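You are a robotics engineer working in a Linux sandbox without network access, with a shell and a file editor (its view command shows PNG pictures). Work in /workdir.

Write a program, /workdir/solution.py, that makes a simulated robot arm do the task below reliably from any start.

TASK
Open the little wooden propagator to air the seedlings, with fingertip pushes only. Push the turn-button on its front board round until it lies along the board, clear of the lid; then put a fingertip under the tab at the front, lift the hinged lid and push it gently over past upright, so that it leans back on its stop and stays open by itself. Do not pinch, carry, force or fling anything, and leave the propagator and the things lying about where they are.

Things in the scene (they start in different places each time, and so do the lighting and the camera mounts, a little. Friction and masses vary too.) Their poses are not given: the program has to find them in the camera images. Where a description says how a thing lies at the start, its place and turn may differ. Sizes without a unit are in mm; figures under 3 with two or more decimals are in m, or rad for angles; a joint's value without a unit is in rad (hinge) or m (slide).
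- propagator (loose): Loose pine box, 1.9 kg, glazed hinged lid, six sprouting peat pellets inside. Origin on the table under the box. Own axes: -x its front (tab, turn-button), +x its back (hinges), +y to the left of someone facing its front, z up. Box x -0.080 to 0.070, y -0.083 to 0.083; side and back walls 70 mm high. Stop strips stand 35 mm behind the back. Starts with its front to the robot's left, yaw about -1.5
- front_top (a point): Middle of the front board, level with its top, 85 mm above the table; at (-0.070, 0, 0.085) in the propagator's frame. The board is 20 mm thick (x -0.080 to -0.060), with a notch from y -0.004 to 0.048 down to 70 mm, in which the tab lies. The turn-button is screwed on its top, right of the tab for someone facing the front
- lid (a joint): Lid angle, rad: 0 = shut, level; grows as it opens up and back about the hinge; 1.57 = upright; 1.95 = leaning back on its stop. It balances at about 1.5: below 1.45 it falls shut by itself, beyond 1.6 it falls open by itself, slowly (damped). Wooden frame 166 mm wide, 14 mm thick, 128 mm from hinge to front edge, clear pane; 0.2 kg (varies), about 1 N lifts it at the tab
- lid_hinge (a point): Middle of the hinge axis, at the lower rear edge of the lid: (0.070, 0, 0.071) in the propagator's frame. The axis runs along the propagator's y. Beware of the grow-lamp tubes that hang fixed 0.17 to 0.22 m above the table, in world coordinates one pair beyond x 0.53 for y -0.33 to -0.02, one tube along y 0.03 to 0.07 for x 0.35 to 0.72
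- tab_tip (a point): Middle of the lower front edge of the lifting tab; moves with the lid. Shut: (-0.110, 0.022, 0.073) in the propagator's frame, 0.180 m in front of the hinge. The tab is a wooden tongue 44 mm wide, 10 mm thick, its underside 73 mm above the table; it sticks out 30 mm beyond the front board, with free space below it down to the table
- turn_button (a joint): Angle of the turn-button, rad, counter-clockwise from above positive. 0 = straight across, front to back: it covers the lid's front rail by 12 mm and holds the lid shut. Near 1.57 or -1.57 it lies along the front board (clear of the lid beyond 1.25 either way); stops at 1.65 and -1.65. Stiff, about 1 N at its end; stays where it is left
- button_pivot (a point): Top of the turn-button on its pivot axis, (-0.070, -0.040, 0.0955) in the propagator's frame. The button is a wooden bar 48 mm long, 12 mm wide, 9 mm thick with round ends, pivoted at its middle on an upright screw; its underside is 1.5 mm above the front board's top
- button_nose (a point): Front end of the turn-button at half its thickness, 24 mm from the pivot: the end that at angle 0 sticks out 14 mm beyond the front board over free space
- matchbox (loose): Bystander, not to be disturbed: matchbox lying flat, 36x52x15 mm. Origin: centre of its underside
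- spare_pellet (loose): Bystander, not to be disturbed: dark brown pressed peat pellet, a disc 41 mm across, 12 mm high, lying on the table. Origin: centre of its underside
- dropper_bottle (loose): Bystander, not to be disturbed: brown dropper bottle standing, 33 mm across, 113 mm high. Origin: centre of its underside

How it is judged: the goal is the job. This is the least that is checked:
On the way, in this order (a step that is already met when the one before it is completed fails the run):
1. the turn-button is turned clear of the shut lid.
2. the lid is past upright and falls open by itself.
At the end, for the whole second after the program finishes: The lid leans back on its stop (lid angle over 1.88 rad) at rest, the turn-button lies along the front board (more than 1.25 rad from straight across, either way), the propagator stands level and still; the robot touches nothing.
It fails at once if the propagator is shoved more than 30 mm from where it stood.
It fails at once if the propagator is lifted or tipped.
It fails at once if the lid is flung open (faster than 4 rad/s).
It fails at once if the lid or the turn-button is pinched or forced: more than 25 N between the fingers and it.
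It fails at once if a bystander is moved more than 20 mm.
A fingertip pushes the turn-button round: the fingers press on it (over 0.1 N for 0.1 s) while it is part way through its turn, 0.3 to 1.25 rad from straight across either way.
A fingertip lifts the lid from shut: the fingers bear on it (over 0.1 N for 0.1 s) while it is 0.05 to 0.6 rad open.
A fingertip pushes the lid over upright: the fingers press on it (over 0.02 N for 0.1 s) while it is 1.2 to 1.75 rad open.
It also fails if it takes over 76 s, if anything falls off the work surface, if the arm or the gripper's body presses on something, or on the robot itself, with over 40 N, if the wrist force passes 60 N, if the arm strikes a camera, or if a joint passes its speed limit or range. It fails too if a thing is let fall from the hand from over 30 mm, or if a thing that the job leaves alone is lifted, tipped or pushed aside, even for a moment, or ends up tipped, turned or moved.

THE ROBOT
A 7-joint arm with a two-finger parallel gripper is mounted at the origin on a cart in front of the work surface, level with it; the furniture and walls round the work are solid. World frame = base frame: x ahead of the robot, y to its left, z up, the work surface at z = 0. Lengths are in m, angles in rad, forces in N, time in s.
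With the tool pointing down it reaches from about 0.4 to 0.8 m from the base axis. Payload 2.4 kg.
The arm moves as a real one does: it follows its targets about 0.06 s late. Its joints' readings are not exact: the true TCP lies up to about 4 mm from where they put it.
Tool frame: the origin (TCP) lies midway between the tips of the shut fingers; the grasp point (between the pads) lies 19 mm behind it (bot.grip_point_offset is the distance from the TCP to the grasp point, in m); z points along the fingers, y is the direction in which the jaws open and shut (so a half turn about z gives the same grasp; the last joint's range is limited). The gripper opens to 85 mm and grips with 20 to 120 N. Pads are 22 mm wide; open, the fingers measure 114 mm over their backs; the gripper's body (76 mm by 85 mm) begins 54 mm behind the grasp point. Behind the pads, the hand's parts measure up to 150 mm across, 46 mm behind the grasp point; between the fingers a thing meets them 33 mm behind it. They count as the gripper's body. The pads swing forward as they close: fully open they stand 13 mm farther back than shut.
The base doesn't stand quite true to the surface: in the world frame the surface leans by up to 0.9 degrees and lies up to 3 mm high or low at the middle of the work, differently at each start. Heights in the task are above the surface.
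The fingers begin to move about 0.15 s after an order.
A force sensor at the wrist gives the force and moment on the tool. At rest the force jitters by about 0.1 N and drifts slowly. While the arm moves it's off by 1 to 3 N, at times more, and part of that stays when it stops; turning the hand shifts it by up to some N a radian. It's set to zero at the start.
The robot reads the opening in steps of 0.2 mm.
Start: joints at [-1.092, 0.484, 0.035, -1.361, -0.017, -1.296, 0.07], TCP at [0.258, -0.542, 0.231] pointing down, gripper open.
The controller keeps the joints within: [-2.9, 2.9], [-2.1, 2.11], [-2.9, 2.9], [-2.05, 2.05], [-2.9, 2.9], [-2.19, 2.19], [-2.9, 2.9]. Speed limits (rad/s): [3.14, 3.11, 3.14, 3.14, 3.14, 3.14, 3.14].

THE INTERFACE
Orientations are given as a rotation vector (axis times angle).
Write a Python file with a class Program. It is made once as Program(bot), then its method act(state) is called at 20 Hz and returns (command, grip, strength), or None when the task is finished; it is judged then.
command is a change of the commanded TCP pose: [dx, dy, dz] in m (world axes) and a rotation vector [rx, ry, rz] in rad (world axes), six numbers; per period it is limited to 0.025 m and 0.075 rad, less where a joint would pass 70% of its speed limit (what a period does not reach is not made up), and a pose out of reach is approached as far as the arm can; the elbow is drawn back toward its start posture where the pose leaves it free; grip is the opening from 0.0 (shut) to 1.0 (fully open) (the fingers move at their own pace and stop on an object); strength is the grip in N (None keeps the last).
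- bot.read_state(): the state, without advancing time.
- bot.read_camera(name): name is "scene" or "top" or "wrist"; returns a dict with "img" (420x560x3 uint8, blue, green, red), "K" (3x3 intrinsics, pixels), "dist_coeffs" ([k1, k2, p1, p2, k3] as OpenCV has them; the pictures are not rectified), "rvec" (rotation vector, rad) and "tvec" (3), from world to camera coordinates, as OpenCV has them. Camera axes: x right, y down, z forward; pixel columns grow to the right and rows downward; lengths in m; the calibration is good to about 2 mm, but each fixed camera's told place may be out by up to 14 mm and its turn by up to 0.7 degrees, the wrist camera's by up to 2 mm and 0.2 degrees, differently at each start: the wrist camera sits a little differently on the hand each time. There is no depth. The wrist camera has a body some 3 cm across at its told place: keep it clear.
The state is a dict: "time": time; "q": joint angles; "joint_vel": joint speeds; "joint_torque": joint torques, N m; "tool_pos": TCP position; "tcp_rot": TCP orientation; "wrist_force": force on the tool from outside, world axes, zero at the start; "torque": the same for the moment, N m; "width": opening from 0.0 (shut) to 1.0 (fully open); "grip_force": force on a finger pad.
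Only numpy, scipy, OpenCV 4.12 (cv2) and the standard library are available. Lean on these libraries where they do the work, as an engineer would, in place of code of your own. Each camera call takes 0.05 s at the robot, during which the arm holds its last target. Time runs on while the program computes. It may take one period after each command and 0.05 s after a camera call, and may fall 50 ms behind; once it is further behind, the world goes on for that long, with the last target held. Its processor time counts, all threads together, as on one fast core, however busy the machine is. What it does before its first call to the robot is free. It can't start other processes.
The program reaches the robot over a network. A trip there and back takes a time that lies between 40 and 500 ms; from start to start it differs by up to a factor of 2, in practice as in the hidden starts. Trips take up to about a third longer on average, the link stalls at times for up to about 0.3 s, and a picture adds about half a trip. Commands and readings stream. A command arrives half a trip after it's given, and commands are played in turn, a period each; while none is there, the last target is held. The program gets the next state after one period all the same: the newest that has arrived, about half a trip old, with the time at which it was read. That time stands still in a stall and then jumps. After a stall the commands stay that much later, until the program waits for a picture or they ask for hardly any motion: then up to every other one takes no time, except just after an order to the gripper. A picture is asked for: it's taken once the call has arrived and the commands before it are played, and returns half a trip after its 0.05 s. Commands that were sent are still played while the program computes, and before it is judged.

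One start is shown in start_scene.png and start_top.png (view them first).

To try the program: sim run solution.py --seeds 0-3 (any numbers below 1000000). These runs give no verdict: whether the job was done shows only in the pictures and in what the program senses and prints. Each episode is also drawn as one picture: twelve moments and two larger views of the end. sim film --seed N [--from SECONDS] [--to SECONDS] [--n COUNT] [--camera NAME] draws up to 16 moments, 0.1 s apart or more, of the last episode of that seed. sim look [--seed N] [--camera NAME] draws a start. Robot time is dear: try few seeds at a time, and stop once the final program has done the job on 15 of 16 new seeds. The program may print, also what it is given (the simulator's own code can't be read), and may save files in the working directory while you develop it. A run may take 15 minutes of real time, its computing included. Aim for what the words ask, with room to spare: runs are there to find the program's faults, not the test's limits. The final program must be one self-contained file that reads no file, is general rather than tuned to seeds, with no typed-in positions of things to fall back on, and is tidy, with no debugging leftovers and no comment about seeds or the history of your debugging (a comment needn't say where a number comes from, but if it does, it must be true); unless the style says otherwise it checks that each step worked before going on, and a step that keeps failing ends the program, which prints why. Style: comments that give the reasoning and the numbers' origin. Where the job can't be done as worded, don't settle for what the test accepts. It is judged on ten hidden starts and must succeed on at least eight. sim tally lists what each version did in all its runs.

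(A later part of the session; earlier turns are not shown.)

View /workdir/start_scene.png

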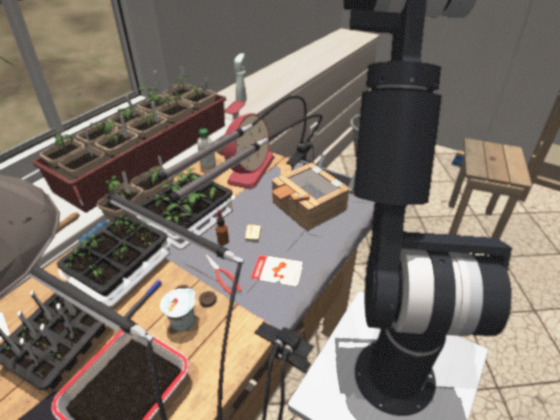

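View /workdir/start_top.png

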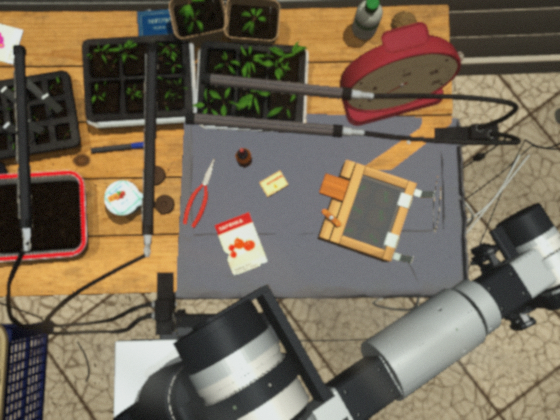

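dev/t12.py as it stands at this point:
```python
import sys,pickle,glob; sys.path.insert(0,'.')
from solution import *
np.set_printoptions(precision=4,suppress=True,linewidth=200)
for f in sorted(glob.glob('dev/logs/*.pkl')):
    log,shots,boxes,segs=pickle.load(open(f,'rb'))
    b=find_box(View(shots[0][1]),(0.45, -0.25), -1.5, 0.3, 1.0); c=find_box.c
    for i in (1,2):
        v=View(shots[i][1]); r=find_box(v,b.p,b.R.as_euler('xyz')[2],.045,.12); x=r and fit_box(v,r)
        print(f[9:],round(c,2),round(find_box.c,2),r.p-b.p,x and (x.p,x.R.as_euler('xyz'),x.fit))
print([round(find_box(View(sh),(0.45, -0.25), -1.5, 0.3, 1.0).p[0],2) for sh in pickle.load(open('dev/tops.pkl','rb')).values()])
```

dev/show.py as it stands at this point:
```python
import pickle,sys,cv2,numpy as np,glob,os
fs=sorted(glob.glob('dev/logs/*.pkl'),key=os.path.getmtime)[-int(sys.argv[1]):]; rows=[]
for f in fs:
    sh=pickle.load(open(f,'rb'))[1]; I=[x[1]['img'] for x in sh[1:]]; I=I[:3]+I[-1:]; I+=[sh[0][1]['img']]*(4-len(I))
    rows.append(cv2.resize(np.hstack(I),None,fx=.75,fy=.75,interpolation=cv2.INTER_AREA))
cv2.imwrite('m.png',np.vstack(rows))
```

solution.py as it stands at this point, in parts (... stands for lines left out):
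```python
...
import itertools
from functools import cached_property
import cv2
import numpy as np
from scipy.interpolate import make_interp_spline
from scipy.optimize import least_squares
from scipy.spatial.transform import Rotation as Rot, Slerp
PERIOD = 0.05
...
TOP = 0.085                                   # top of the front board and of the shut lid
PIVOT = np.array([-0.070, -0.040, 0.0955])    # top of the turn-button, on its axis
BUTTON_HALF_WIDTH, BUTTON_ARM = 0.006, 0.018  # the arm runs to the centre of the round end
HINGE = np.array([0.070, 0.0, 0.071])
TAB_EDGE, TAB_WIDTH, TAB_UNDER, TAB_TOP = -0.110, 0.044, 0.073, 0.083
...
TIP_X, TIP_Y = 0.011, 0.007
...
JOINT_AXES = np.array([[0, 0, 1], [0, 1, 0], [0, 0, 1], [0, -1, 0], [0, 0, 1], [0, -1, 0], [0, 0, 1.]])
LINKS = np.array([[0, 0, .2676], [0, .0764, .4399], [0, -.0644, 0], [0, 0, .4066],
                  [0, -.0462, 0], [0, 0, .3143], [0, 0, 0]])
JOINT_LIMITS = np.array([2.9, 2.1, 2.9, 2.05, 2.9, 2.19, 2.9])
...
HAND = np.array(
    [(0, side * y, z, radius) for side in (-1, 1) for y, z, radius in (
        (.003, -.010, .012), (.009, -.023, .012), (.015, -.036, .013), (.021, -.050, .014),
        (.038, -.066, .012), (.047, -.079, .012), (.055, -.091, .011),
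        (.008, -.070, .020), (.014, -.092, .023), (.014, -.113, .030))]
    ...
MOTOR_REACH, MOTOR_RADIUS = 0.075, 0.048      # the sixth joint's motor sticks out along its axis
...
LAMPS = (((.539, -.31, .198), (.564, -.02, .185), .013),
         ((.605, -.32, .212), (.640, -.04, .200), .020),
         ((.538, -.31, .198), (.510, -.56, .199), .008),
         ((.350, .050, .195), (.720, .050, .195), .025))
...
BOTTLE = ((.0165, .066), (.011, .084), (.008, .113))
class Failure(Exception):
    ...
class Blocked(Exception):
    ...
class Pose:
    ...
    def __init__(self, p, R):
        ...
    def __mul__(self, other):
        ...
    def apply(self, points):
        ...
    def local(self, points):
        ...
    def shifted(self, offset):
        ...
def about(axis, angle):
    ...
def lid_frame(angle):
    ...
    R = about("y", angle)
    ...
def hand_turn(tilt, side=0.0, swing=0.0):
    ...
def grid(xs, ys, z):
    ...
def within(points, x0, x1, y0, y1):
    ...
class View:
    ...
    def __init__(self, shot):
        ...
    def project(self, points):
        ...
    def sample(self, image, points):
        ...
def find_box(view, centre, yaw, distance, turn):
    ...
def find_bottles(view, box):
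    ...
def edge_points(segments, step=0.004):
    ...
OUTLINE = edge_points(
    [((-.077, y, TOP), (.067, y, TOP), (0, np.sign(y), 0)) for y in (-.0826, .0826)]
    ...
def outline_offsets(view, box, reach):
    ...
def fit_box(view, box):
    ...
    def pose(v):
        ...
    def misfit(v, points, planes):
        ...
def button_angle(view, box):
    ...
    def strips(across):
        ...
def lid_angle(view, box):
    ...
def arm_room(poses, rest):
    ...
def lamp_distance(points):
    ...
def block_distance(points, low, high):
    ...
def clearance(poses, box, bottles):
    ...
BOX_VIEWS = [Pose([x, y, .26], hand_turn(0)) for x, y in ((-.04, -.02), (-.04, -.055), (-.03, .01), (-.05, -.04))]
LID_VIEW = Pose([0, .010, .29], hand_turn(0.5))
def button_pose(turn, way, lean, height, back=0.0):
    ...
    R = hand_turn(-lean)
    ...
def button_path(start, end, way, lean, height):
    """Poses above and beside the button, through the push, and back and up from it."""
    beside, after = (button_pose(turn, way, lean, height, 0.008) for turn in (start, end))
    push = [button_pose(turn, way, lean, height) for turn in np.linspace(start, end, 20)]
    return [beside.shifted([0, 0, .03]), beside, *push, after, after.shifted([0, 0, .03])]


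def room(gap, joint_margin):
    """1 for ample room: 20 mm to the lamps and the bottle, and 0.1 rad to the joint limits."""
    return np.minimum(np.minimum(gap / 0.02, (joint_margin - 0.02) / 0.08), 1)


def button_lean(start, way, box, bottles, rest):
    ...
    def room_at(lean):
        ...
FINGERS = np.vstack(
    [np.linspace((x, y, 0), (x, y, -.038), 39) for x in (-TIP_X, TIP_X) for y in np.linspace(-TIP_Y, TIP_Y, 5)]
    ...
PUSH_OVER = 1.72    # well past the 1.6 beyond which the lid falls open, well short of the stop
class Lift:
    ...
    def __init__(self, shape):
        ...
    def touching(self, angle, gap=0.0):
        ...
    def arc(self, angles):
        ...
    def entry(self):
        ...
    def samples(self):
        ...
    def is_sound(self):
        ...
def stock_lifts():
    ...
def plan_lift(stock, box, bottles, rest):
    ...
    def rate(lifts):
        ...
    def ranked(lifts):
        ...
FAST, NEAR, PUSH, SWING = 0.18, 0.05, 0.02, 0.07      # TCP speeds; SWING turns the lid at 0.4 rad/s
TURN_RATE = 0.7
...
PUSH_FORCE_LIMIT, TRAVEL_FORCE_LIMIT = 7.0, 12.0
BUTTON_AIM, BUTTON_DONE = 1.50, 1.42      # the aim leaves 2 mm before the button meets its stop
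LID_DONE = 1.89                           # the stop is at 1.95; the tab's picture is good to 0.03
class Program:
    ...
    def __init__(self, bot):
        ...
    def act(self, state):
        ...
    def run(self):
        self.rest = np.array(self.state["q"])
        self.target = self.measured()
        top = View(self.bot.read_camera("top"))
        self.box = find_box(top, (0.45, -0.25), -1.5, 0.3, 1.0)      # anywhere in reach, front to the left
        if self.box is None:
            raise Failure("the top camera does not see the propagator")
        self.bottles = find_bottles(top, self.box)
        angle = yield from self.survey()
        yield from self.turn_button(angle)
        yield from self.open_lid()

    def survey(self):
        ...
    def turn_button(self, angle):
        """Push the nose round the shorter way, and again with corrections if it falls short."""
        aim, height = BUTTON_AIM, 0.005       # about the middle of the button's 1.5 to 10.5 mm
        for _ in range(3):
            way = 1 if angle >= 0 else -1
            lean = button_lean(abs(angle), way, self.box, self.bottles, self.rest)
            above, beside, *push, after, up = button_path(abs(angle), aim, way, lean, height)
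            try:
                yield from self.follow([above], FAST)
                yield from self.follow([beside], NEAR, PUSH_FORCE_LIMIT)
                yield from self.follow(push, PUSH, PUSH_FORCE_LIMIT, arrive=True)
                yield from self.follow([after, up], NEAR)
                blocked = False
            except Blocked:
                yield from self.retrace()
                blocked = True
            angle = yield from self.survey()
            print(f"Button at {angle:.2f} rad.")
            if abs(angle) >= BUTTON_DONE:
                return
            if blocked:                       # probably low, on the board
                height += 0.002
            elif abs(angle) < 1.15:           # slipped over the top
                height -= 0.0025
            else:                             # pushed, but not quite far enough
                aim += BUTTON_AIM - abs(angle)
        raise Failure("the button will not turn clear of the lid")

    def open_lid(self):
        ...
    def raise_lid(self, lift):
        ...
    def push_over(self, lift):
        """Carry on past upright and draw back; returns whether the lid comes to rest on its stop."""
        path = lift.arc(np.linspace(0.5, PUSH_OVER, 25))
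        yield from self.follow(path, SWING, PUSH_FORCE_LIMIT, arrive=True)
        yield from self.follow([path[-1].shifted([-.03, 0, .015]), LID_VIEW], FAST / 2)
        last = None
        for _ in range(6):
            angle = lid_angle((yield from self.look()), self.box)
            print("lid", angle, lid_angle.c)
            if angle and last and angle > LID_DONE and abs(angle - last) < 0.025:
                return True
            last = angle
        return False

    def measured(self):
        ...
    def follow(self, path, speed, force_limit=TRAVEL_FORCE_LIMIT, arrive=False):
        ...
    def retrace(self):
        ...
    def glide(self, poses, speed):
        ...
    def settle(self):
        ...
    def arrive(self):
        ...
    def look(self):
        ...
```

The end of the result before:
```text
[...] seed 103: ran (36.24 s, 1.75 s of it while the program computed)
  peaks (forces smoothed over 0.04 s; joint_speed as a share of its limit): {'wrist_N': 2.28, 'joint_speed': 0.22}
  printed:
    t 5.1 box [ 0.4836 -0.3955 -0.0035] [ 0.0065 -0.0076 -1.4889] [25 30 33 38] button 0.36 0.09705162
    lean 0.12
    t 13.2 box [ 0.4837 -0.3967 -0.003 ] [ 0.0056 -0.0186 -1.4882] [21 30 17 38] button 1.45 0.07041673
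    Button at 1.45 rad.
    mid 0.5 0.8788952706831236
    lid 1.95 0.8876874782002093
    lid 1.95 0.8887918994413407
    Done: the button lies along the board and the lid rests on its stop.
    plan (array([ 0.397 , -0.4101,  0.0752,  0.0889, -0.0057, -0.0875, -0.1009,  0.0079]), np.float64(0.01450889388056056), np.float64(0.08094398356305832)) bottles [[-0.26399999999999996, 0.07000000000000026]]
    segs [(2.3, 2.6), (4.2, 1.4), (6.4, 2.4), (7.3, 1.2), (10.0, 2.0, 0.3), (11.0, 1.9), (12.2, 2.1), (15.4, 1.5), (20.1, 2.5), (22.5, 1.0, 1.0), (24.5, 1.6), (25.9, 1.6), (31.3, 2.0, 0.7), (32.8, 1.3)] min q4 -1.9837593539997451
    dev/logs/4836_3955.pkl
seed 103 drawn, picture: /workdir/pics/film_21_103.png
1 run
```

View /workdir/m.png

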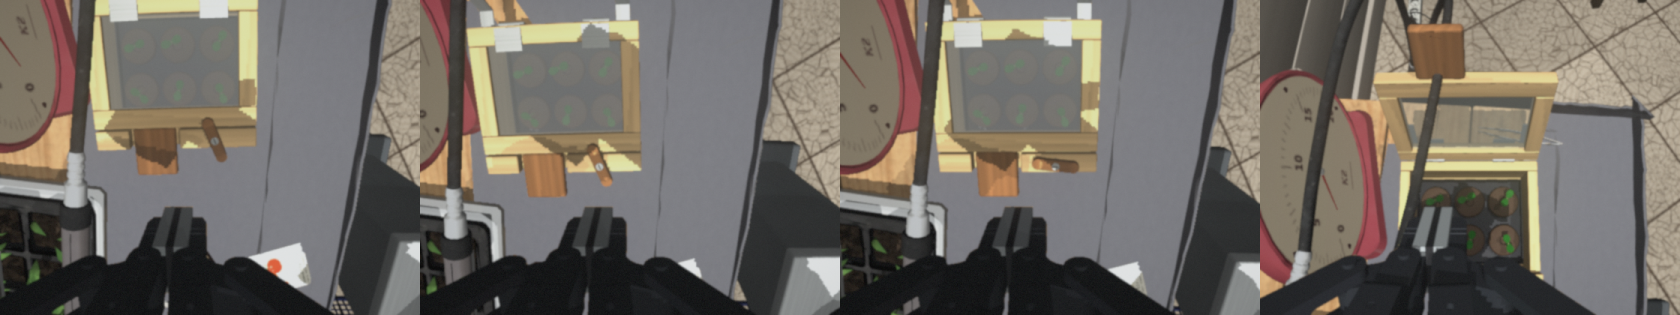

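```bash
cd /workdir; python3 - <<'E'
import re
s=open('solution.py').read()
def rep(a,b):
    global s
    assert s.count(a)==1,a
    s=s.replace(a,b)
s=''.join(l for l in s.splitlines(True) if not re.match(r'\s*(find_box\.c|find_bottles\.s|box\.fit|button_angle\.c|lid_angle\.(c|all)|self\.plan =|print\("(mid|lid)")',l))
rep('''            angle = yield from self.survey()
            print(f"Button at {angle:.2f} rad.")''','''            before = self.box.apply(PIVOT)
            angle = yield from self.survey()
            shoved = np.linalg.norm((self.box.apply(PIVOT) - before)[:2]) > 0.002
            print(f"The button is {abs(angle):.2f} rad from straight across.")''')
rep("            if blocked:                       # probably low, on the board","            if blocked or shoved:             # probably low, against the board")
rep('''abs(angle - last) < 0.025:
''','''abs(angle - last) < 0.025:
                print(f"The lid is at {angle:.2f} rad.")
''')
open('solution.py','w').write(s)
E
cat solution.py; awk 'length>110' solution.py
```

```text
"""Open the propagator with fingertip pushes: turn the button, lift the lid, tip it over.

The top camera finds the box and the bottle. The wrist camera then measures the box closely; it
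rides on the hand, so the errors of the joint readings largely cancel between seeing and touching.
The link is too slow to steer by force, so the pushes follow the geometry slowly, the force sensor
only guards them, and the wrist camera checks each result.

"Box frame" is the propagator's frame of the task sheet. Lengths in m, angles in rad.
"""
import itertools
from functools import cached_property

import cv2
import numpy as np
from scipy.interpolate import make_interp_spline
from scipy.optimize import least_squares
from scipy.spatial.transform import Rotation as Rot, Slerp

PERIOD = 0.05

# The propagator, from the task sheet (box frame).
TOP = 0.085                                   # top of the front board and of the shut lid
PIVOT = np.array([-0.070, -0.040, 0.0955])    # top of the turn-button, on its axis
BUTTON_HALF_WIDTH, BUTTON_ARM = 0.006, 0.018  # the arm runs to the centre of the round end
HINGE = np.array([0.070, 0.0, 0.071])
TAB_EDGE, TAB_WIDTH, TAB_UNDER, TAB_TOP = -0.110, 0.044, 0.073, 0.083

# Half sizes of the shut fingertip (tool frame): width from the sheet, thickness from pictures.
TIP_X, TIP_Y = 0.011, 0.007

# The arm: joint axes and link offsets, fitted to logged joint angles and TCP poses.
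JOINT_AXES = np.array([[0, 0, 1], [0, 1, 0], [0, 0, 1], [0, -1, 0], [0, 0, 1], [0, -1, 0], [0, 0, 1.]])
LINKS = np.array([[0, 0, .2676], [0, .0764, .4399], [0, -.0644, 0], [0, 0, .4066],
                  [0, -.0462, 0], [0, 0, .3143], [0, 0, 0]])
JOINT_LIMITS = np.array([2.9, 2.1, 2.9, 2.05, 2.9, 2.19, 2.9])

# The shut hand and the wrist as spheres (x, y, z, radius) in the tool frame, from silhouettes
# under the top camera. The last sphere is the wrist camera.
HAND = np.array(
    [(0, side * y, z, radius) for side in (-1, 1) for y, z, radius in (
        (.003, -.010, .012), (.009, -.023, .012), (.015, -.036, .013), (.021, -.050, .014),
        (.038, -.066, .012), (.047, -.079, .012), (.055, -.091, .011),
        (.008, -.070, .020), (.014, -.092, .023), (.014, -.113, .030))]
    + [(0, 0, z, .040) for z in (-.140, -.162)]
    + [(0, 0, z, .027) for z in (-.19, -.21, -.23, -.25, -.27)]
    + [(0, 0, -.310, .038), (.0805, .019, -.143, .021)])
MOTOR_REACH, MOTOR_RADIUS = 0.075, 0.048      # the sixth joint's motor sticks out along its axis

# The fixed lamps as capsules (end, end, radius). The pair of tubes and the flexible neck of the
# nearer one were triangulated from pictures and agree with the sheet; the last is the sheet's.
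LAMPS = (((.539, -.31, .198), (.564, -.02, .185), .013),
         ((.605, -.32, .212), (.640, -.04, .200), .020),
         ((.538, -.31, .198), (.510, -.56, .199), .008),
         ((.350, .050, .195), (.720, .050, .195), .025))
# The bottle as cylinders (radius, top): body and height from the sheet, the rest from pictures.
BOTTLE = ((.0165, .066), (.011, .084), (.008, .113))


class Failure(Exception):
    """A step that cannot be completed; the message says why."""


class Blocked(Exception):
    """The hand met more force than the move should take."""


class Pose:
    """A rigid frame: origin p and rotation R."""

    def __init__(self, p, R):
        self.p, self.R = np.array(p, float), R

    def __mul__(self, other):
        return Pose(self.apply(other.p), self.R * other.R)

    def apply(self, points):
        return np.asarray(points) @ self.R.as_matrix().T + self.p

    def local(self, points):
        return (np.asarray(points) - self.p) @ self.R.as_matrix()

    def shifted(self, offset):
        return Pose(self.p + offset, self.R)


def about(axis, angle):
    return Rot.from_euler(axis, angle)


def lid_frame(angle):
    """Carries points of the shut lid (box frame) to where they are at this lid angle."""
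    R = about("y", angle)
    return Pose(HINGE - R.apply(HINGE), R)


def hand_turn(tilt, side=0.0, swing=0.0):
    """Tool orientation in the box frame. The wrist leans by `tilt` out over the front and by
    `swing` toward +y, in the plane of the pads' narrow sides; `side` then carries the whole round
    toward +y. The wrist camera is on the upper side, toward the box."""
    return about("z", -side) * about("y", -tilt) * about("x", np.pi - swing)


def grid(xs, ys, z):
    x, y = np.meshgrid(xs, ys, indexing="ij")
    return np.stack([x, y, np.full_like(x, z)], -1)


def within(points, x0, x1, y0, y1):
    x, y = points[..., 0], points[..., 1]
    return (x > x0) & (x < x1) & (y > y0) & (y < y1)


# ---------------------------------------------------------------------------------------- vision

class View:
    """One picture with its calibration. Colour ratios are used since they hold up in shadow."""

    def __init__(self, shot):
        self.shot = shot
        self.bgr = shot["img"].astype(np.float32)
        blue, green, red = cv2.split(cv2.GaussianBlur(self.bgr, (0, 0), 0.7))
        self.warmth = (red - blue) / (red + green + blue + 20)    # wood against the grey mat
        self.redness = (red - green) / (red + green + 10)         # tab and button against pine

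    def project(self, points):
        s = self.shot
        uv, _ = cv2.projectPoints(points.reshape(-1, 1, 3), *(
            np.asarray(s[k], float) for k in ("rvec", "tvec", "K", "dist_coeffs")))
        return uv.reshape(points.shape[:-1] + (2,))

    def sample(self, image, points):
        """Values of `image` at a 2-D array of world points."""
        return cv2.remap(image, self.project(points).astype(np.float32), None, cv2.INTER_LINEAR)


def find_box(view, centre, yaw, distance, turn):
    """Rough pose of the box, within `distance` of `centre` and `turn` of `yaw`, by matching the
    shape of its wooden top from above; None if nothing there is like it."""
    cell, half = 0.003, 45
    span = np.arange(-distance - half * cell, distance + (half + 1) * cell, cell)
    plane = grid(centre[0] + span, centre[1] + span, TOP)
    warmth = view.sample(view.warmth, plane)
    patch = grid(*[np.arange(-half, half + 1) * cell] * 2, 0.0)
    best = (0.05, None)       # the match is the wood's warmth above its surroundings, mostly over 0.1
    for yaw in yaw + np.arange(-turn, turn, 0.03):
        p = patch @ about("z", yaw).as_matrix()
        tab = within(p, TAB_EDGE, -.06, 0, TAB_WIDTH)
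        wood = within(p, -.08, .07, -.083, .083) & ~within(p, -.038, .054, -.067, .067) | tab
        near = within(p, -.095, .085, -.098, .098) | within(p, -.122, -.06, -.015, .059)
        model = wood + 0.4 * tab
        model = (model - model[near].mean()) * near
        match = cv2.matchTemplate(warmth, (model / np.sum(model ** 2)).astype(np.float32), cv2.TM_CCORR)
        i, j = np.unravel_index(match.argmax(), match.shape)
        if match[i, j] > best[0]:
            best = (match[i, j], Pose(plane[i + half, j + half] * [1, 1, 0], about("z", yaw)))
    return best[1]


def find_bottles(view, box):
    """Places (box frame) of dark brown round blobs on the mat before the box: any of them may be
    the bottle, the one bystander tall enough to meet the hand. Measured against the box in the
    same picture, which cancels most of the top camera's error."""
    cell = 0.002
    plane = grid(np.arange(-.32, .04, cell), np.arange(-.22, .22, cell), 0.04)
    bgr = view.sample(view.bgr, box.apply(plane))
    mat = np.median(bgr[within(plane, -.2, -.09, -.08, .08)], axis=0)
    blue, green, red = cv2.split(bgr / mat)
    dark = (blue < 0.55) & (green < 0.65) & (red < 1.3) & (red > 0.9 * blue)
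    on_mat = (green > 0.7) & (green < 1.3) & (np.abs(red - blue) < 0.25)
    dark &= ~within(plane, -.086, .08, -.09, .09) & ~within(plane, -.114, -.08, -.004, .048)
    radius = np.linalg.norm(grid(*[np.arange(-14, 15) * cell] * 2, 0.0), axis=-1)
    disc, ring = radius < .016, (radius > .023) & (radius < .028)
    score = cv2.filter2D(dark.astype(np.float32), -1, disc / disc.sum() - ring / ring.sum())
    score = cv2.GaussianBlur(score, (0, 0), 1.5)
    peaks = (score > 0.55) & (score == cv2.dilate(score, np.ones((15, 15), np.uint8)))
    peaks &= cv2.filter2D(on_mat.astype(np.float32), -1, ring / ring.sum()) > 0.5
    peaks &= cv2.filter2D(red - 1.5 * blue, -1, disc / disc.sum()) > 0      # brown, not black
    return plane[peaks] * [1, 1, 0]


def edge_points(segments, step=0.004):
    """Points along (start, end, outward normal) segments, and their normals."""
    points, normals = [], []
    for a, b, normal in segments:
        line = np.linspace(a, b, int(np.linalg.norm(np.subtract(b, a)) / step) + 2)
        points += list(line)
        normals += [normal] * len(line)
    return np.array(points), np.array(normals, float)


# Upper edges of the shut box that stand against the mat from above, without the stretches by the
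# hinges and the button. The lid's and the tab's edges are rounded and appear 0.4 mm further in
# (checked by touching the box with the fingertip).
OUTLINE = edge_points(
    [((-.077, y, TOP), (.067, y, TOP), (0, np.sign(y), 0)) for y in (-.0826, .0826)]
    + [((.0696, a, TOP), (.0696, b, TOP), (1, 0, 0)) for a, b in ((-.08, -.062), (-.022, .022), (.062, .08))]
    + [((-.080, a, TOP), (-.080, b, TOP), (-1, 0, 0)) for a, b in ((-.08, -.062), (-.018, -.008), (.052, .08))]
    + [((-.1096, .004, TAB_TOP), (-.1096, .040, TAB_TOP), (-1, 0, 0))])


def outline_offsets(view, box, reach):
    """Where the wood ends along each outline normal: (offsets, which of them were seen)."""
    points, normals = OUTLINE
    steps = np.linspace(-reach, reach, 41)
    line = box.apply(points[:, None] + steps[:, None] * normals[:, None])
    # Red minus blue is linear in the pixel values, so blur does not shift its steepest fall.
    profile = view.sample(cv2.GaussianBlur(view.bgr[..., 2] - view.bgr[..., 0], (0, 0), 0.8), line)
    fall = np.maximum(-np.gradient(profile, axis=1), 0)
    peak = fall.argmax(1)
    weight = np.maximum(fall - 0.5 * fall.max(1, keepdims=True), 0)
    weight *= np.abs(steps - steps[peak, None]) < 0.003
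    offsets = (weight * steps).sum(1) / (weight.sum(1) + 1e-9)
    height, width = view.warmth.shape
    uv = view.project(line[:, [0, -1]])
    in_picture = within(uv, 1, width - 2, 1, height - 2).all(1)
    return offsets, in_picture & (peak > 1) & (peak < 39) & (profile[:, 0] - profile[:, -1] > 12)


def fit_box(view, box):
    """The box's pose refined on its outline in a wrist picture; None if the outline does not fit."""
    points, normals = OUTLINE
    along = np.cross(normals, [0, 0, 1])
    eye = -Rot.from_rotvec(view.shot["rvec"]).inv().apply(view.shot["tvec"])

    def pose(v):
        return Pose(v[:3], Rot.from_rotvec([v[3], v[4], 0]) * about("z", v[5]))

    def misfit(v, points, planes):
        # The last two terms hold the box softly near level (the sheet: within 0.9 degrees).
        return np.r_[((pose(v).apply(points) - eye) * planes).sum(1), 0.05 * v[3:5]]

    for reach in (.008, .004, .003, .003):
        offsets, seen = outline_offsets(view, box, reach)
        if seen.mean() < 0.4:
            return None
        # Each edge point must lie in the plane through the eye and the edge as it was seen.
        planes = np.cross(box.apply(points + offsets[:, None] * normals) - eye, box.R.apply(along))
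        planes /= np.linalg.norm(planes, axis=1, keepdims=True)
        fit = least_squares(misfit, np.r_[box.p, 0, 0, box.R.as_euler("xyz")[2]], loss="soft_l1",
                            f_scale=3e-4, x_scale=[1, 1, 1, 10, 10, 10], args=(points[seen], planes[seen]))
        box = pose(fit.x)
    # The height comes from the box's apparent size, so all four sides must have been found.
    fitting = normals[seen][np.abs(fit.fun[:-2]) < 0.001]
    sides = [np.sum(fitting @ side > 0.5) for side in ((1, 0, 0), (-1, 0, 0), (0, 1, 0), (0, -1, 0))]
    return box if min(sides) >= 8 and len(fitting) > 0.6 * len(points) else None


def button_angle(view, box):
    """Angle, within a quarter turn of zero, at which a bar through the pivot is reddest against
    its flanks; None if there is no such bar."""
    angles = np.arange(-np.pi / 2, np.pi / 2, 0.01)
    turns = about("z", angles[:, None]).as_matrix()
    lengths = np.r_[-.019:-.0079:.001, .008:.0191:.001]     # skips the screw head

    def strips(across):
        bar = grid(lengths, across, 0.0).reshape(-1, 3)
        return view.sample(view.redness, box.apply(PIVOT + bar @ turns.transpose(0, 2, 1))).mean(1)

    contrast = strips([-.0048, -.0035, .0035, .0048]) - strips([-.0085, -.0072, .0072, .0085])
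    return angles[contrast.argmax()] if contrast.max() > 0.02 else None


def lid_angle(view, box):
    """Lid angle at which the tab's silhouette stands out best as redder than the rim round it;
    None if it stands out nowhere. Shade alters the tab's redness, so several levels are tried."""
    corners = np.array(list(itertools.product((TAB_EDGE, -.06), (0, TAB_WIDTH), (TAB_UNDER, TAB_TOP))))
    levels = np.arange(0.09, 0.20, 0.015)[:, None]
    height, width = view.redness.shape
    best = (0.55, None)       # share of the tab above a level less share of the rim; a match is 0.8
    for angle in np.arange(0, 2.1, 0.01):
        uv = view.project(box.apply(lid_frame(angle).apply(corners)))
        if not within(uv.mean(0), 0, width, 0, height):
            continue
        hull = cv2.convexHull(uv.round().astype(np.int32))
        tab = cv2.fillConvexPoly(np.zeros((height, width), np.uint8), hull, 1)
        rim = cv2.dilate(tab, np.ones((13, 13), np.uint8)) > tab
        match = ((view.redness[tab > 0] > levels).mean(1) - (view.redness[rim] > levels).mean(1)).max()
        if match > best[0]:
            best = (match, angle)
    return best[1]


# -------------------------------------------------------------------------------------- planning

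def arm_room(poses, rest):
    """For each world pose: how far the joints stay from their limits (negative when out of reach)
    and the wrist's motor from the lamps. The elbow is drawn toward `rest`, as by the controller."""
    goal_p = np.array([pose.p for pose in poses])
    goal_R = Rot.concatenate([pose.R for pose in poses]) * about("z", np.pi)   # flange = tool turned
    q = np.tile(rest, (len(poses), 1))
    for _ in range(20):
        R, p, axes, origins = Rot.identity(len(q)), np.zeros((len(q), 3)), [], []
        for i in range(7):
            axes.append(R.apply(JOINT_AXES[i]))
            origins.append(p)
            R = R * Rot.from_rotvec(q[:, i, None] * JOINT_AXES[i])
            p = p + R.apply(LINKS[i])
        axes, origins = np.stack(axes, 1), np.stack(origins, 1)
        Jt = np.concatenate([np.cross(axes, p[:, None] - origins), axes], 2)
        J = Jt.transpose(0, 2, 1)
        error = np.c_[goal_p - p, (goal_R * R.inv()).as_rotvec()][..., None]
        pull = (0.3 * (rest - q) * [0, 1, 1, 1, 1, 1, 0])[..., None]
        dq = (pull + Jt @ np.linalg.solve(J @ Jt + 1e-4 * np.eye(6), error - J @ pull))[..., 0]
< truncated lines 304-402 >
...r the middle of the front edge.
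        self.cost = (np.abs(first - [0.7, 0, 0]) @ [0.6, 0.1, 0.1] + 0.1 * np.abs(change).sum()
                     + abs(spot[1] - TAB_WIDTH / 2))

    def touching(self, angle, gap=0.0):
        """The pose at which the finger just bears on the tab, were the tab `gap` larger all round,
        and the point of the finger that does so; the point is None if the finger misses."""
        R, lid = hand_turn(*self.turn(angle)), lid_frame(angle)
        to_lid = (lid.R.inv() * R).as_matrix()
        tcp = np.r_[self.spot(angle), 0] - TIP_X * to_lid[:, 0]      # the tip's upper edge at the spot
        points = FINGERS @ to_lid.T + tcp
        under = within(points, TAB_EDGE - gap, 0, -gap, TAB_WIDTH + gap)
        highest = np.where(under, points[:, 2], -1).argmax()
        tcp[2] += TAB_UNDER - points[highest, 2]
        return Pose(lid.apply(tcp), R), FINGERS[highest] if under.any() else None

    def arc(self, angles):
        return [self.touching(angle)[0] for angle in angles]

    @cached_property
    def entry(self):
        """From above the box, along the finger, until the tip is under the tab, 4 mm clear of it."""
        below = self.touching(0, gap=0.004)[0]
        axis = below.R.apply([0, 0, -1])
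        return [below.shifted(axis * (z - below.p[2]) / axis[2]) for z in np.linspace(0.10, below.p[2], 5)]

    @cached_property
    def samples(self):
        """Poses that stand for the whole move; the first four are those that strain the elbow."""
        return ([self.entry[0], self.entry[-1]] + self.arc([.45, 1.25, .1, .2, .3, .55, .7, .85, 1.0, PUSH_OVER])
                + self.entry[1:-1] + [self.entry[0].shifted([0, 0, z]) for z in (.025, .05, .075, .1)])

    def is_sound(self):
        """The tip would still catch the tab were it 7.5 mm smaller all round; the tab rests on the
        pad itself and slides only toward the tip; the hand clears the box, the turned button and
        the flat things on the table (15 mm high at most)."""
        reach = 0.028
        for angle in (0, 0.25, 0.45, 0.7, 1.0, 1.4):
            contact = self.touching(angle)[1]
            if self.touching(angle, gap=-0.0075)[1] is None or abs(contact[1]) > TIP_Y or -contact[2] > reach:
                return False
            reach = -contact[2] + 0.0005
        centres = np.array([pose.apply(HAND[:, :3]) for pose in self.entry])
        gaps = np.min([block_distance(centres, (-.08, -.083, 0), (.07, .083, TOP)),
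                       block_distance(centres, (-.078, -.064, 0), (-.062, -.016, PIVOT[2])),
                       centres[..., 2] - 0.017], axis=0)
        return (gaps - HAND[:, 3]).min() > 0.005


def stock_lifts():
    """Sound lifts under the tab's front edge, corners and side edges, with the tip 10 mm in."""
    places = [(0, .010, y) for y in (.012, TAB_WIDTH / 2, TAB_WIDTH - .012)]
    for side, x, y in ((.4, .011, .008), (.8, .010, .010), (1.2, .007, .011), (1.57, .005, .010)):
        places += [(-side, x, y), (side, x, TAB_WIDTH - y)]
    lifts = [Lift([tilt, side, swing, 0, 0, 0, TAB_EDGE + x, y]) for (side, x, y), tilt, swing
             in itertools.product(places, (.38, .45, .52, .6, .7), np.arange(-4, 5) * 0.12)]
    return [lift for lift in lifts if lift.is_sound() and lift.samples]


def plan_lift(stock, box, bottles, rest):
    """The cheapest lift with ample room. Where lamp, bottle and reach leave no such lift in stock,
    random changes to the best few are tried, in shrinking steps, to find what room there is."""
    def rate(lifts):
        reach = arm_room([box * pose for lift in lifts for pose in lift.samples[:4]], rest)
        for lift, (margin, motor_gap) in zip(lifts, np.reshape(reach, (2, len(lifts), 4)).min(2).T):
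            lift.gap, lift.margin = min(clearance(lift.samples, box, bottles), motor_gap), margin
            lift.room = room(lift.gap, margin)
        return lifts

    def ranked(lifts):
        return sorted(lifts, key=lambda lift: abs(lift.room) * lift.cost - lift.room)[:6]

    best, random = ranked(rate(stock)), np.random.default_rng(0)
    for step in (1, 1, 0.7, 0.7, 0.5, 0.5, 0.3):
        if best[0].room > 0.7:
            break
        spread = step * np.array([.05, .12, .08, .08, .15, .12, .0015, .002])
        trials = [Lift(random.normal(lift.shape, spread)) for lift in best for _ in range(25)]
        best = ranked(rate(best + [lift for lift in trials if lift.is_sound()]))
    return best[0]


# ------------------------------------------------------------------------------------- the robot

FAST, NEAR, PUSH, SWING = 0.18, 0.05, 0.02, 0.07      # TCP speeds; SWING turns the lid at 0.4 rad/s
TURN_RATE = 0.7
# The pushes take 1 to 3 N and the sensor strays by as much in motion, more when the hand turns.
PUSH_FORCE_LIMIT, TRAVEL_FORCE_LIMIT = 7.0, 12.0
BUTTON_AIM, BUTTON_DONE = 1.50, 1.42      # the aim leaves 2 mm before the button meets its stop
LID_DONE = 1.89                           # the stop is at 1.95; the tab's picture is good to 0.03


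class Program:
    """The steps are generators that yield one command per period."""

    def __init__(self, bot):
        self.bot = bot
        self.lifts = stock_lifts()
        self.steps = self.run()
        self.state = self.target = self.rest = self.box = None
        self.bottles = []
        self.trail = []       # targets since the hand last left the view over the box

    def act(self, state):
        self.state = state
        try:
            return next(self.steps), 0.0, 20.0       # the fingers stay shut: one fingertip
        except StopIteration:
            print("Done: the button lies along the board and the lid rests on its stop.")
        except (Failure, Blocked) as reason:
            print(f"Giving up: {reason}")
        return None

    def run(self):
        self.rest = np.array(self.state["q"])
        self.target = self.measured()
        top = View(self.bot.read_camera("top"))
        self.box = find_box(top, (0.45, -0.25), -1.5, 0.3, 1.0)      # anywhere in reach, front to the left
        if self.box is None:
            raise Failure("the top camera does not see the propagator")
        self.bottles = find_bottles(top, self.box)
        angle = yield from self.survey()
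        yield from self.turn_button(angle)
        yield from self.open_lid()

    def survey(self):
        """From above, measure the shut box anew; returns the button's angle."""
        for pose in BOX_VIEWS:
            yield from self.follow([pose], FAST)
            view = yield from self.look()
            self.trail = [self.target]
            # The top camera's errors add up to 30 mm at the table, or a little more.
            rough = find_box(view, self.box.p, self.box.R.as_euler("xyz")[2], 0.045, 0.12)
            box = rough and fit_box(view, rough)
            self.box = box or rough or self.box
            angle = box and button_angle(view, box)
            if angle is not None:
                return angle
        raise Failure("the wrist camera cannot make out the shut box and its button")

    def turn_button(self, angle):
        """Push the nose round the shorter way, and again with corrections if it falls short."""
        aim, height = BUTTON_AIM, 0.005       # about the middle of the button's 1.5 to 10.5 mm
        for _ in range(3):
            way = 1 if angle >= 0 else -1
            lean = button_lean(abs(angle), way, self.box, self.bottles, self.rest)
            above, beside, *push, after, up = button_path(abs(angle), aim, way, lean, height)
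            try:
                yield from self.follow([above], FAST)
                yield from self.follow([beside], NEAR, PUSH_FORCE_LIMIT)
                yield from self.follow(push, PUSH, PUSH_FORCE_LIMIT, arrive=True)
                yield from self.follow([after, up], NEAR)
                blocked = False
            except Blocked:
                yield from self.retrace()
                blocked = True
            before = self.box.apply(PIVOT)
            angle = yield from self.survey()
            shoved = np.linalg.norm((self.box.apply(PIVOT) - before)[:2]) > 0.002
            print(f"The button is {abs(angle):.2f} rad from straight across.")
            if abs(angle) >= BUTTON_DONE:
                return
            if blocked or shoved:             # probably low, against the board
                height += 0.002
            elif abs(angle) < 1.15:           # slipped over the top
                height -= 0.0025
            else:                             # pushed, but not quite far enough
                aim += BUTTON_AIM - abs(angle)
        raise Failure("the button will not turn clear of the lid")

    def open_lid(self):
        for _ in range(2):
            lift = plan_lift(self.lifts, self.box, self.bottles, self.rest)
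            if lift.room < 0:
                raise Failure("no room for the hand at the tab between lamp, bottle and the arm's reach")
            try:
                if not (yield from self.raise_lid(lift)):
                    print("The lid did not rise with the finger.")
                    yield from self.retrace()
                elif (yield from self.push_over(lift)):
                    return
                else:
                    print("The lid is not seen at rest on its stop.")
            except Blocked as reason:
                print(f"Backing out: {reason}.")
                yield from self.retrace()
            if abs((yield from self.survey())) < 1.3:
                raise Failure("the button has turned back over the lid")
        raise Failure("the lid will not open")

    def raise_lid(self, lift):
        """Put the fingertip under the tab and lift; returns whether the lid is seen to follow."""
        above, *inward = lift.entry
        yield from self.follow([above.shifted([0, 0, .11])], FAST)
        # The elbow takes some 4 s to drift to where it has most reach: give it that when needed.
        yield from self.follow([above], NEAR if lift.margin > 0.1 else NEAR / 2, PUSH_FORCE_LIMIT)
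        yield from self.follow(inward, NEAR, PUSH_FORCE_LIMIT, arrive=True)
        yield from self.follow(lift.arc(np.linspace(0, 0.1, 3)), PUSH, PUSH_FORCE_LIMIT)
        yield from self.follow(lift.arc(np.linspace(0.1, 0.5, 9)), SWING, PUSH_FORCE_LIMIT)
        angle = lid_angle((yield from self.look()), self.box)
        return angle is not None and angle > 0.3

    def push_over(self, lift):
        """Carry on past upright and draw back; returns whether the lid comes to rest on its stop."""
        path = lift.arc(np.linspace(0.5, PUSH_OVER, 25))
        yield from self.follow(path, SWING, PUSH_FORCE_LIMIT, arrive=True)
        yield from self.follow([path[-1].shifted([-.03, 0, .015]), LID_VIEW], FAST / 2)
        last = None
        for _ in range(6):
            angle = lid_angle((yield from self.look()), self.box)
            if angle and last and angle > LID_DONE and abs(angle - last) < 0.025:
                print(f"The lid is at {angle:.2f} rad.")
                return True
            last = angle
        return False

    def measured(self):
        return Pose(self.state["tool_pos"], Rot.from_rotvec(self.state["tcp_rot"]))

    def follow(self, path, speed, force_limit=TRAVEL_FORCE_LIMIT, arrive=False):
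        """Move through box-frame poses, watching the force; with `arrive`, until the arm is there."""
        start_force, strikes = np.array(self.state["wrist_force"]), 0
        moves = self.glide([self.box * pose for pose in path], speed)
        for command in itertools.chain(moves, self.arrive() if arrive else ()):
            yield command
            self.trail.append(self.target)
            force = np.linalg.norm(self.state["wrist_force"] - start_force)
            strikes = strikes + 1 if force > force_limit else 0
            if strikes >= 2:
                raise Blocked(f"the hand met {force:.0f} N")

    def retrace(self):
        """Go back the way the hand came, which also lowers a lid that rests on the finger."""
        yield from self.glide(self.trail[::-1], SWING)

    def glide(self, poses, speed):
        """Commands along world poses, with 0.3 s ramps at both ends."""
        poses = [self.target, *poses]
        points, turns = np.array([p.p for p in poses]), Rot.concatenate([p.R for p in poses])
        spans = np.maximum(np.linalg.norm(np.diff(points, axis=0), axis=1) / speed,
                           (turns[1:] * turns[:-1].inv()).magnitude() / TURN_RATE)
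        times = np.r_[0, np.cumsum(spans + 1e-6)]
        pace = np.convolve(np.ones(int(times[-1] / PERIOD) + 1), np.ones(6))
        moments = np.minimum(times[-1] * np.cumsum(pace) / pace.sum(), times[-1])
        for t, R in zip(moments, Slerp(times, turns)(moments)):
            last, self.target = self.target, Pose([np.interp(t, times, axis) for axis in points.T], R)
            yield np.r_[self.target.p - last.p, (R * last.R.inv()).as_rotvec()]

    def settle(self):
        """Hold until fresh readings show the TCP still at its target (True) or still for 1.5 s
        elsewhere (False). The joints are no guide, since the elbow drifts on for seconds."""
        since, place = self.state["time"], self.measured().p
        while True:
            yield np.zeros(6)
            now, here = self.state["time"], self.measured().p
            if np.linalg.norm(here - place) > 0.0005:
                since, place = now, here
            there = np.linalg.norm(here - self.target.p) < 0.003
            if now - since > (0.15 if there else 1.5):
                return there

    def arrive(self):
        """Settle, and make up once for what the controller left out near a joint limit."""
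        goal = self.target
        if not (yield from self.settle()):
            self.target = self.measured()
            yield from self.glide([goal], PUSH)
            if not (yield from self.settle()):
                self.target = self.measured()
                raise Blocked("the arm stops short of its target")

    def look(self):
        """A wrist picture at rest. All commands have been played by then, so later moves are
        reckoned from the measured pose, which takes out the arm's sag of about 1 mm."""
        yield from self.settle()
        view = View(self.bot.read_camera("wrist"))
        self.state = self.bot.read_state()
        self.target = self.measured()
        return view
    + [((-.080, a, TOP), (-.080, b, TOP), (-1, 0, 0)) for a, b in ((-.08, -.062), (-.018, -.008), (.052, .08))]
BOX_VIEWS = [Pose([x, y, .26], hand_turn(0)) for x, y in ((-.04, -.02), (-.04, -.055), (-.03, .01), (-.05, -.04))]
    [np.linspace((x, y, 0), (x, y, -.038), 39) for x in (-TIP_X, TIP_X) for y in np.linspace(-TIP_Y, TIP_Y, 5)]
        self.turn = make_interp_spline([0, 0.1, 0.45, 0.6, 1.15, 2], [first, first, middle, middle, last, last], k=1)
        return ([self.entry[0], self.entry[-1]] + self.arc([.45, 1.25, .1, .2, .3, .55, .7, .85, 1.0, PUSH_OVER])
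```

```bash
cd /workdir; python3 - <<'E'
s=open('solution.py').read()
def rep(a,b):
    global s
    assert s.count(a)==1,a
    s=s.replace(a,b)
rep("BUTTON_HALF_WIDTH, BUTTON_ARM = 0.006, 0.018  # the arm runs to the centre of the round end","BUTTON_HALF_WIDTH = 0.006")
rep('''    def local(self, points):
        return (np.asarray(points) - self.p) @ self.R.as_matrix()

''','')
rep("were triangulated from pictures and agree with the sheet; the last is the sheet's.","were located in pictures, the tubes in keeping with the sheet; the last is the sheet's.")
rep('"""The hand met more force than the move should take."""','"""The hand met more force than a move should take, or could not finish it."""')
rep("    return [lift for lift in lifts if lift.is_sound() and lift.samples]","    # Asking for the samples works them out now, before the robot's clock starts.\n    return [lift for lift in lifts if lift.is_sound() and lift.samples]")
rep("""    + [((.0696, a, TOP), (.0696, b, TOP), (1, 0, 0)) for a, b in""","""    + [((.0696, a, TOP), (.0696, b, TOP), (1, 0, 0))
       for a, b in""")
rep("""    + [((-.080, a, TOP), (-.080, b, TOP), (-1, 0, 0)) for a, b in""","""    + [((-.080, a, TOP), (-.080, b, TOP), (-1, 0, 0))
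       for a, b in""")
rep("BOX_VIEWS = [Pose([x, y, .26], hand_turn(0)) for x, y","BOX_VIEWS = [Pose([x, y, .26], hand_turn(0))\n             for x, y")
rep("39) for x in (-TIP_X, TIP_X) for y","39)\n     for x in (-TIP_X, TIP_X) for y")
rep("1.15, 2], [first, first,","1.15, 2],\n                                       [first, first,")
rep("        return ([self.entry[0], self.entry[-1]] + self.arc(","        return ([self.entry[0], self.entry[-1]]\n                + self.arc(")
rep('''    for yaw in yaw + np.arange(-turn, turn, 0.03):
        p = patch @ about("z", yaw).as_matrix()''','''    for trial in yaw + np.arange(-turn, turn, 0.03):
        p = patch @ about("z", trial).as_matrix()''')
rep('''[1, 1, 0], about("z", yaw)))''','''[1, 1, 0], about("z", trial)))''')
rep('''    return [beside.shifted([0, 0, .03]), beside''','''    return [beside.shifted([0, 0, .03]), beside''')
rep('''and 0.1 rad to the joint limits."""''','''and 0.1 rad to the joint limits.
    0 for touching, or for 0.02 rad, since the elbow lags behind the posture that is reckoned with."""''')
open('solution.py','w').write(s)
E
sed -n 300,400p solution.py
cat > dev/t13.py <<'E'
import sys,pickle,glob
src=open('solution.py').read().replace("    return plane[peaks] * [1, 1, 0]","    k=disc/disc.sum(); return [(plane[i,j,:2].round(2).tolist(),score[i,j],cv2.filter2D(on_mat.astype(np.float32),-1,ring/ring.sum())[i,j],cv2.filter2D(red,-1,k)[i,j]/cv2.filter2D(blue,-1,k)[i,j]) for i,j in np.argwhere(peaks)]")
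exec(src)
S=list(pickle.load(open('dev/tops.pkl','rb')).values())+[pickle.load(open(f,'rb'))[1][0][1] for f in glob.glob('dev/logs/*.pkl')]
R=[]
for sh in S:
    v=View(sh); r=find_bottles(v,find_box(v,(.45,-.25),-1.5,.3,1.0))
    if r and max(x[1] for x in r)>.68: R.append(max(r,key=lambda x:x[1])[1:])
print(len(S),len(R),np.sort(np.array(R),0)[:5].round(2))
E
python3 dev/t13.py
cat solution.py > dev/inject.py; cat >> dev/inject.py <<'E'
_P=Program
class Program(_P):
    done=set()
    def follow(s,path,speed,*a,**k):
        n=len(path)
        for i,c in enumerate(super().follow(path,speed,*a,**k)):
            yield c
            if (n,i) in ((20,20),(25,20)) and n not in s.done:
                s.done.add(n); raise Blocked('injected')
    def survey(s):
        a=yield from super().survey(); print(round(s.state['time'],1),s.box.p.round(4),s.box.R.as_euler('xyz').round(3)); return a
E
sim run dev/inject.py --seeds 104
```

```text
        error = np.c_[goal_p - p, (goal_R * R.inv()).as_rotvec()][..., None]
        pull = (0.3 * (rest - q) * [0, 1, 1, 1, 1, 1, 0])[..., None]
        dq = (pull + Jt @ np.linalg.solve(J @ Jt + 1e-4 * np.eye(6), error - J @ pull))[..., 0]
        q += dq / np.maximum(1, np.abs(dq).max(1, keepdims=True) / 0.5)
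    motor = origins[:, 5] - MOTOR_REACH * axes[:, 5]
    return (JOINT_LIMITS - np.abs(q)).min(1), lamp_distance(motor) - MOTOR_RADIUS


def lamp_distance(points):
    gaps = []
    for a, b, radius in LAMPS:
        axis, offset = np.subtract(b, a), points - a
        along = np.clip(offset @ axis / (axis @ axis), 0, 1)
        gaps.append(np.linalg.norm(offset - along[..., None] * axis, axis=-1) - radius)
    return np.min(gaps, axis=0)


def block_distance(points, low, high):
    return np.linalg.norm(points - np.clip(points, low, high), axis=-1)


def clearance(poses, box, bottles):
    """Least gap between the hand, at these box-frame poses, and the lamps and the bottle."""
    centres = np.array([pose.apply(HAND[:, :3]) for pose in poses])
    gaps = [lamp_distance(box.apply(centres))]
    for place in bottles:
        out = np.linalg.norm(centres[..., :2] - place[:2], axis=-1)
        for radius, top in BOTTLE:
            gaps.append(np.hypot(np.maximum(out - radius, 0), np.maximum(centres[..., 2] - top, 0)))
    return (np.min(gaps, axis=0) - HAND[:, 3]).min()


# From these poses the wrist camera sees the whole shut box (the later ones look past the lamp or
# a shadow from another side) and the open lid. They are above the lamps and the lid's sweep (0.252).
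BOX_VIEWS = [Pose([x, y, .26], hand_turn(0))
             for x, y in ((-.04, -.02), (-.04, -.055), (-.03, .01), (-.05, -.04))]
LID_VIEW = Pose([0, .010, .29], hand_turn(0.5))


def button_pose(turn, way, lean, height, back=0.0):
    """Hand pose (box frame) that holds the button at the angle way * turn, or stands `back` from it.

    The hand leans over the box, which makes the fingertip's pushing edge its lowest; that edge
    runs `height` above the board. Its corner starts 13 mm out along the bar and ends at 23 mm, so
    that at last the fingertip's flat meets the bar's round end and sideways errors do not matter.
    """
    nose = np.array([-np.cos(turn), -way * np.sin(turn), 0])
    flank = np.array([-np.sin(turn), way * np.cos(turn), 0])
    corner = PIVOT + np.interp(turn, [0.5, 1.5], [.013, .023]) * nose + (BUTTON_HALF_WIDTH + back) * flank
    corner[2] = TOP + height
    corner[0] -= (PIVOT[2] - corner[2]) * np.tan(lean)     # leaning, it meets the bar's upper edge
    R = hand_turn(-lean)
    return Pose(corner - R.apply([TIP_X, way * TIP_Y, 0]), R)


def button_path(start, end, way, lean, height):
    """Poses above and beside the button, through the push, and back and up from it."""
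    beside, after = (button_pose(turn, way, lean, height, 0.008) for turn in (start, end))
    push = [button_pose(turn, way, lean, height) for turn in np.linspace(start, end, 20)]
    return [beside.shifted([0, 0, .03]), beside, *push, after, after.shifted([0, 0, .03])]


def room(gap, joint_margin):
    """1 for ample room: 20 mm to the lamps and the bottle, and 0.1 rad to the joint limits.
    0 for touching, or for 0.02 rad, since the elbow lags behind the posture that is reckoned with."""
    return np.minimum(np.minimum(gap / 0.02, (joint_margin - 0.02) / 0.08), 1)


def button_lean(start, way, box, bottles, rest):
    """The least lean with ample room; leaning brings the wrist within reach and off the lamp."""
    def room_at(lean):
        path = button_path(start, np.pi / 2, way, lean, 0.005)
        return room(clearance(path, box, bottles), arm_room([box * p for p in path[::4]], rest)[0].min())

    return max((0.12, 0.22, 0.32, 0.42), key=room_at)


# Points along the narrow sides of the shut pads, then along the edges of the fingers' backs, taken
# as running straight from behind the tip to the knuckle.
FINGERS = np.vstack(
    [np.linspace((x, y, 0), (x, y, -.038), 39)
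     for x in (-TIP_X, TIP_X) for y in np.linspace(-TIP_Y, TIP_Y, 5)]
    + [np.linspace((.007 * x, .0135 * y, -.006), (.0135 * x, .032 * y, -.047), 42)
       for x in (-1, 1) for y in (-1, 1)])
PUSH_OVER = 1.72    # well past the 1.6 beyond which the lid falls open, well short of the stop


class Lift:
    """One way to lift the lid; its poses are in the box frame.

    The finger slopes, so that its tip reaches in under the tab and the tab rests on its upper
    flank. As the lid rises the tab slides down that flank to the tip, the way in which friction
    helps and cannot wedge. `shape` holds the hand's turn at the start (tilt, side, swing), the
    change in that by 0.45 rad of lift, and the spot (x, y) under the shut tab that the tip reaches.
    Higher up the hand turns to face the lid, and once the tab lies on the tip that moves deeper.
    """

    def __init__(self, shape):
        self.shape = np.array(shape)
        first, change, spot = np.split(self.shape, [3, 6])
        middle = first + change
59 56 [[0.68 0.67 2.05]
 [0.72 0.76 2.09]
 [0.73 0.79 2.2 ]
 [0.73 0.79 2.21]
 [0.75 0.81 2.24]]
seed 104: ran (62.77 s, 1.34 s of it while the program computed)
  peaks (forces smoothed over 0.04 s; joint_speed as a share of its limit): {'wrist_N': 5.82, 'joint_speed': 0.24}
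  printed:
    3.6 [ 0.4239 -0.3904 -0.004 ] [-0.    -0.007 -1.767]
    11.2 [ 0.4238 -0.3904 -0.0037] [ 1.000e-03 -4.000e-03 -1.766e+00]
    The button is 0.01 rad from straight across.
    19.6 [ 0.4235 -0.3904 -0.0037] [-0.004 -0.003 -1.767]
    The button is 1.49 rad from straight across.
    Backing out: injected.
    42.4 [ 0.4235 -0.3923 -0.0037] [-0.004 -0.005 -1.777]
    The lid is at 1.95 rad.
    Done: the button lies along the board and the lid rests on its stop.
seed 104 drawn, picture: /workdir/pics/film_22_104.png
1 run
```

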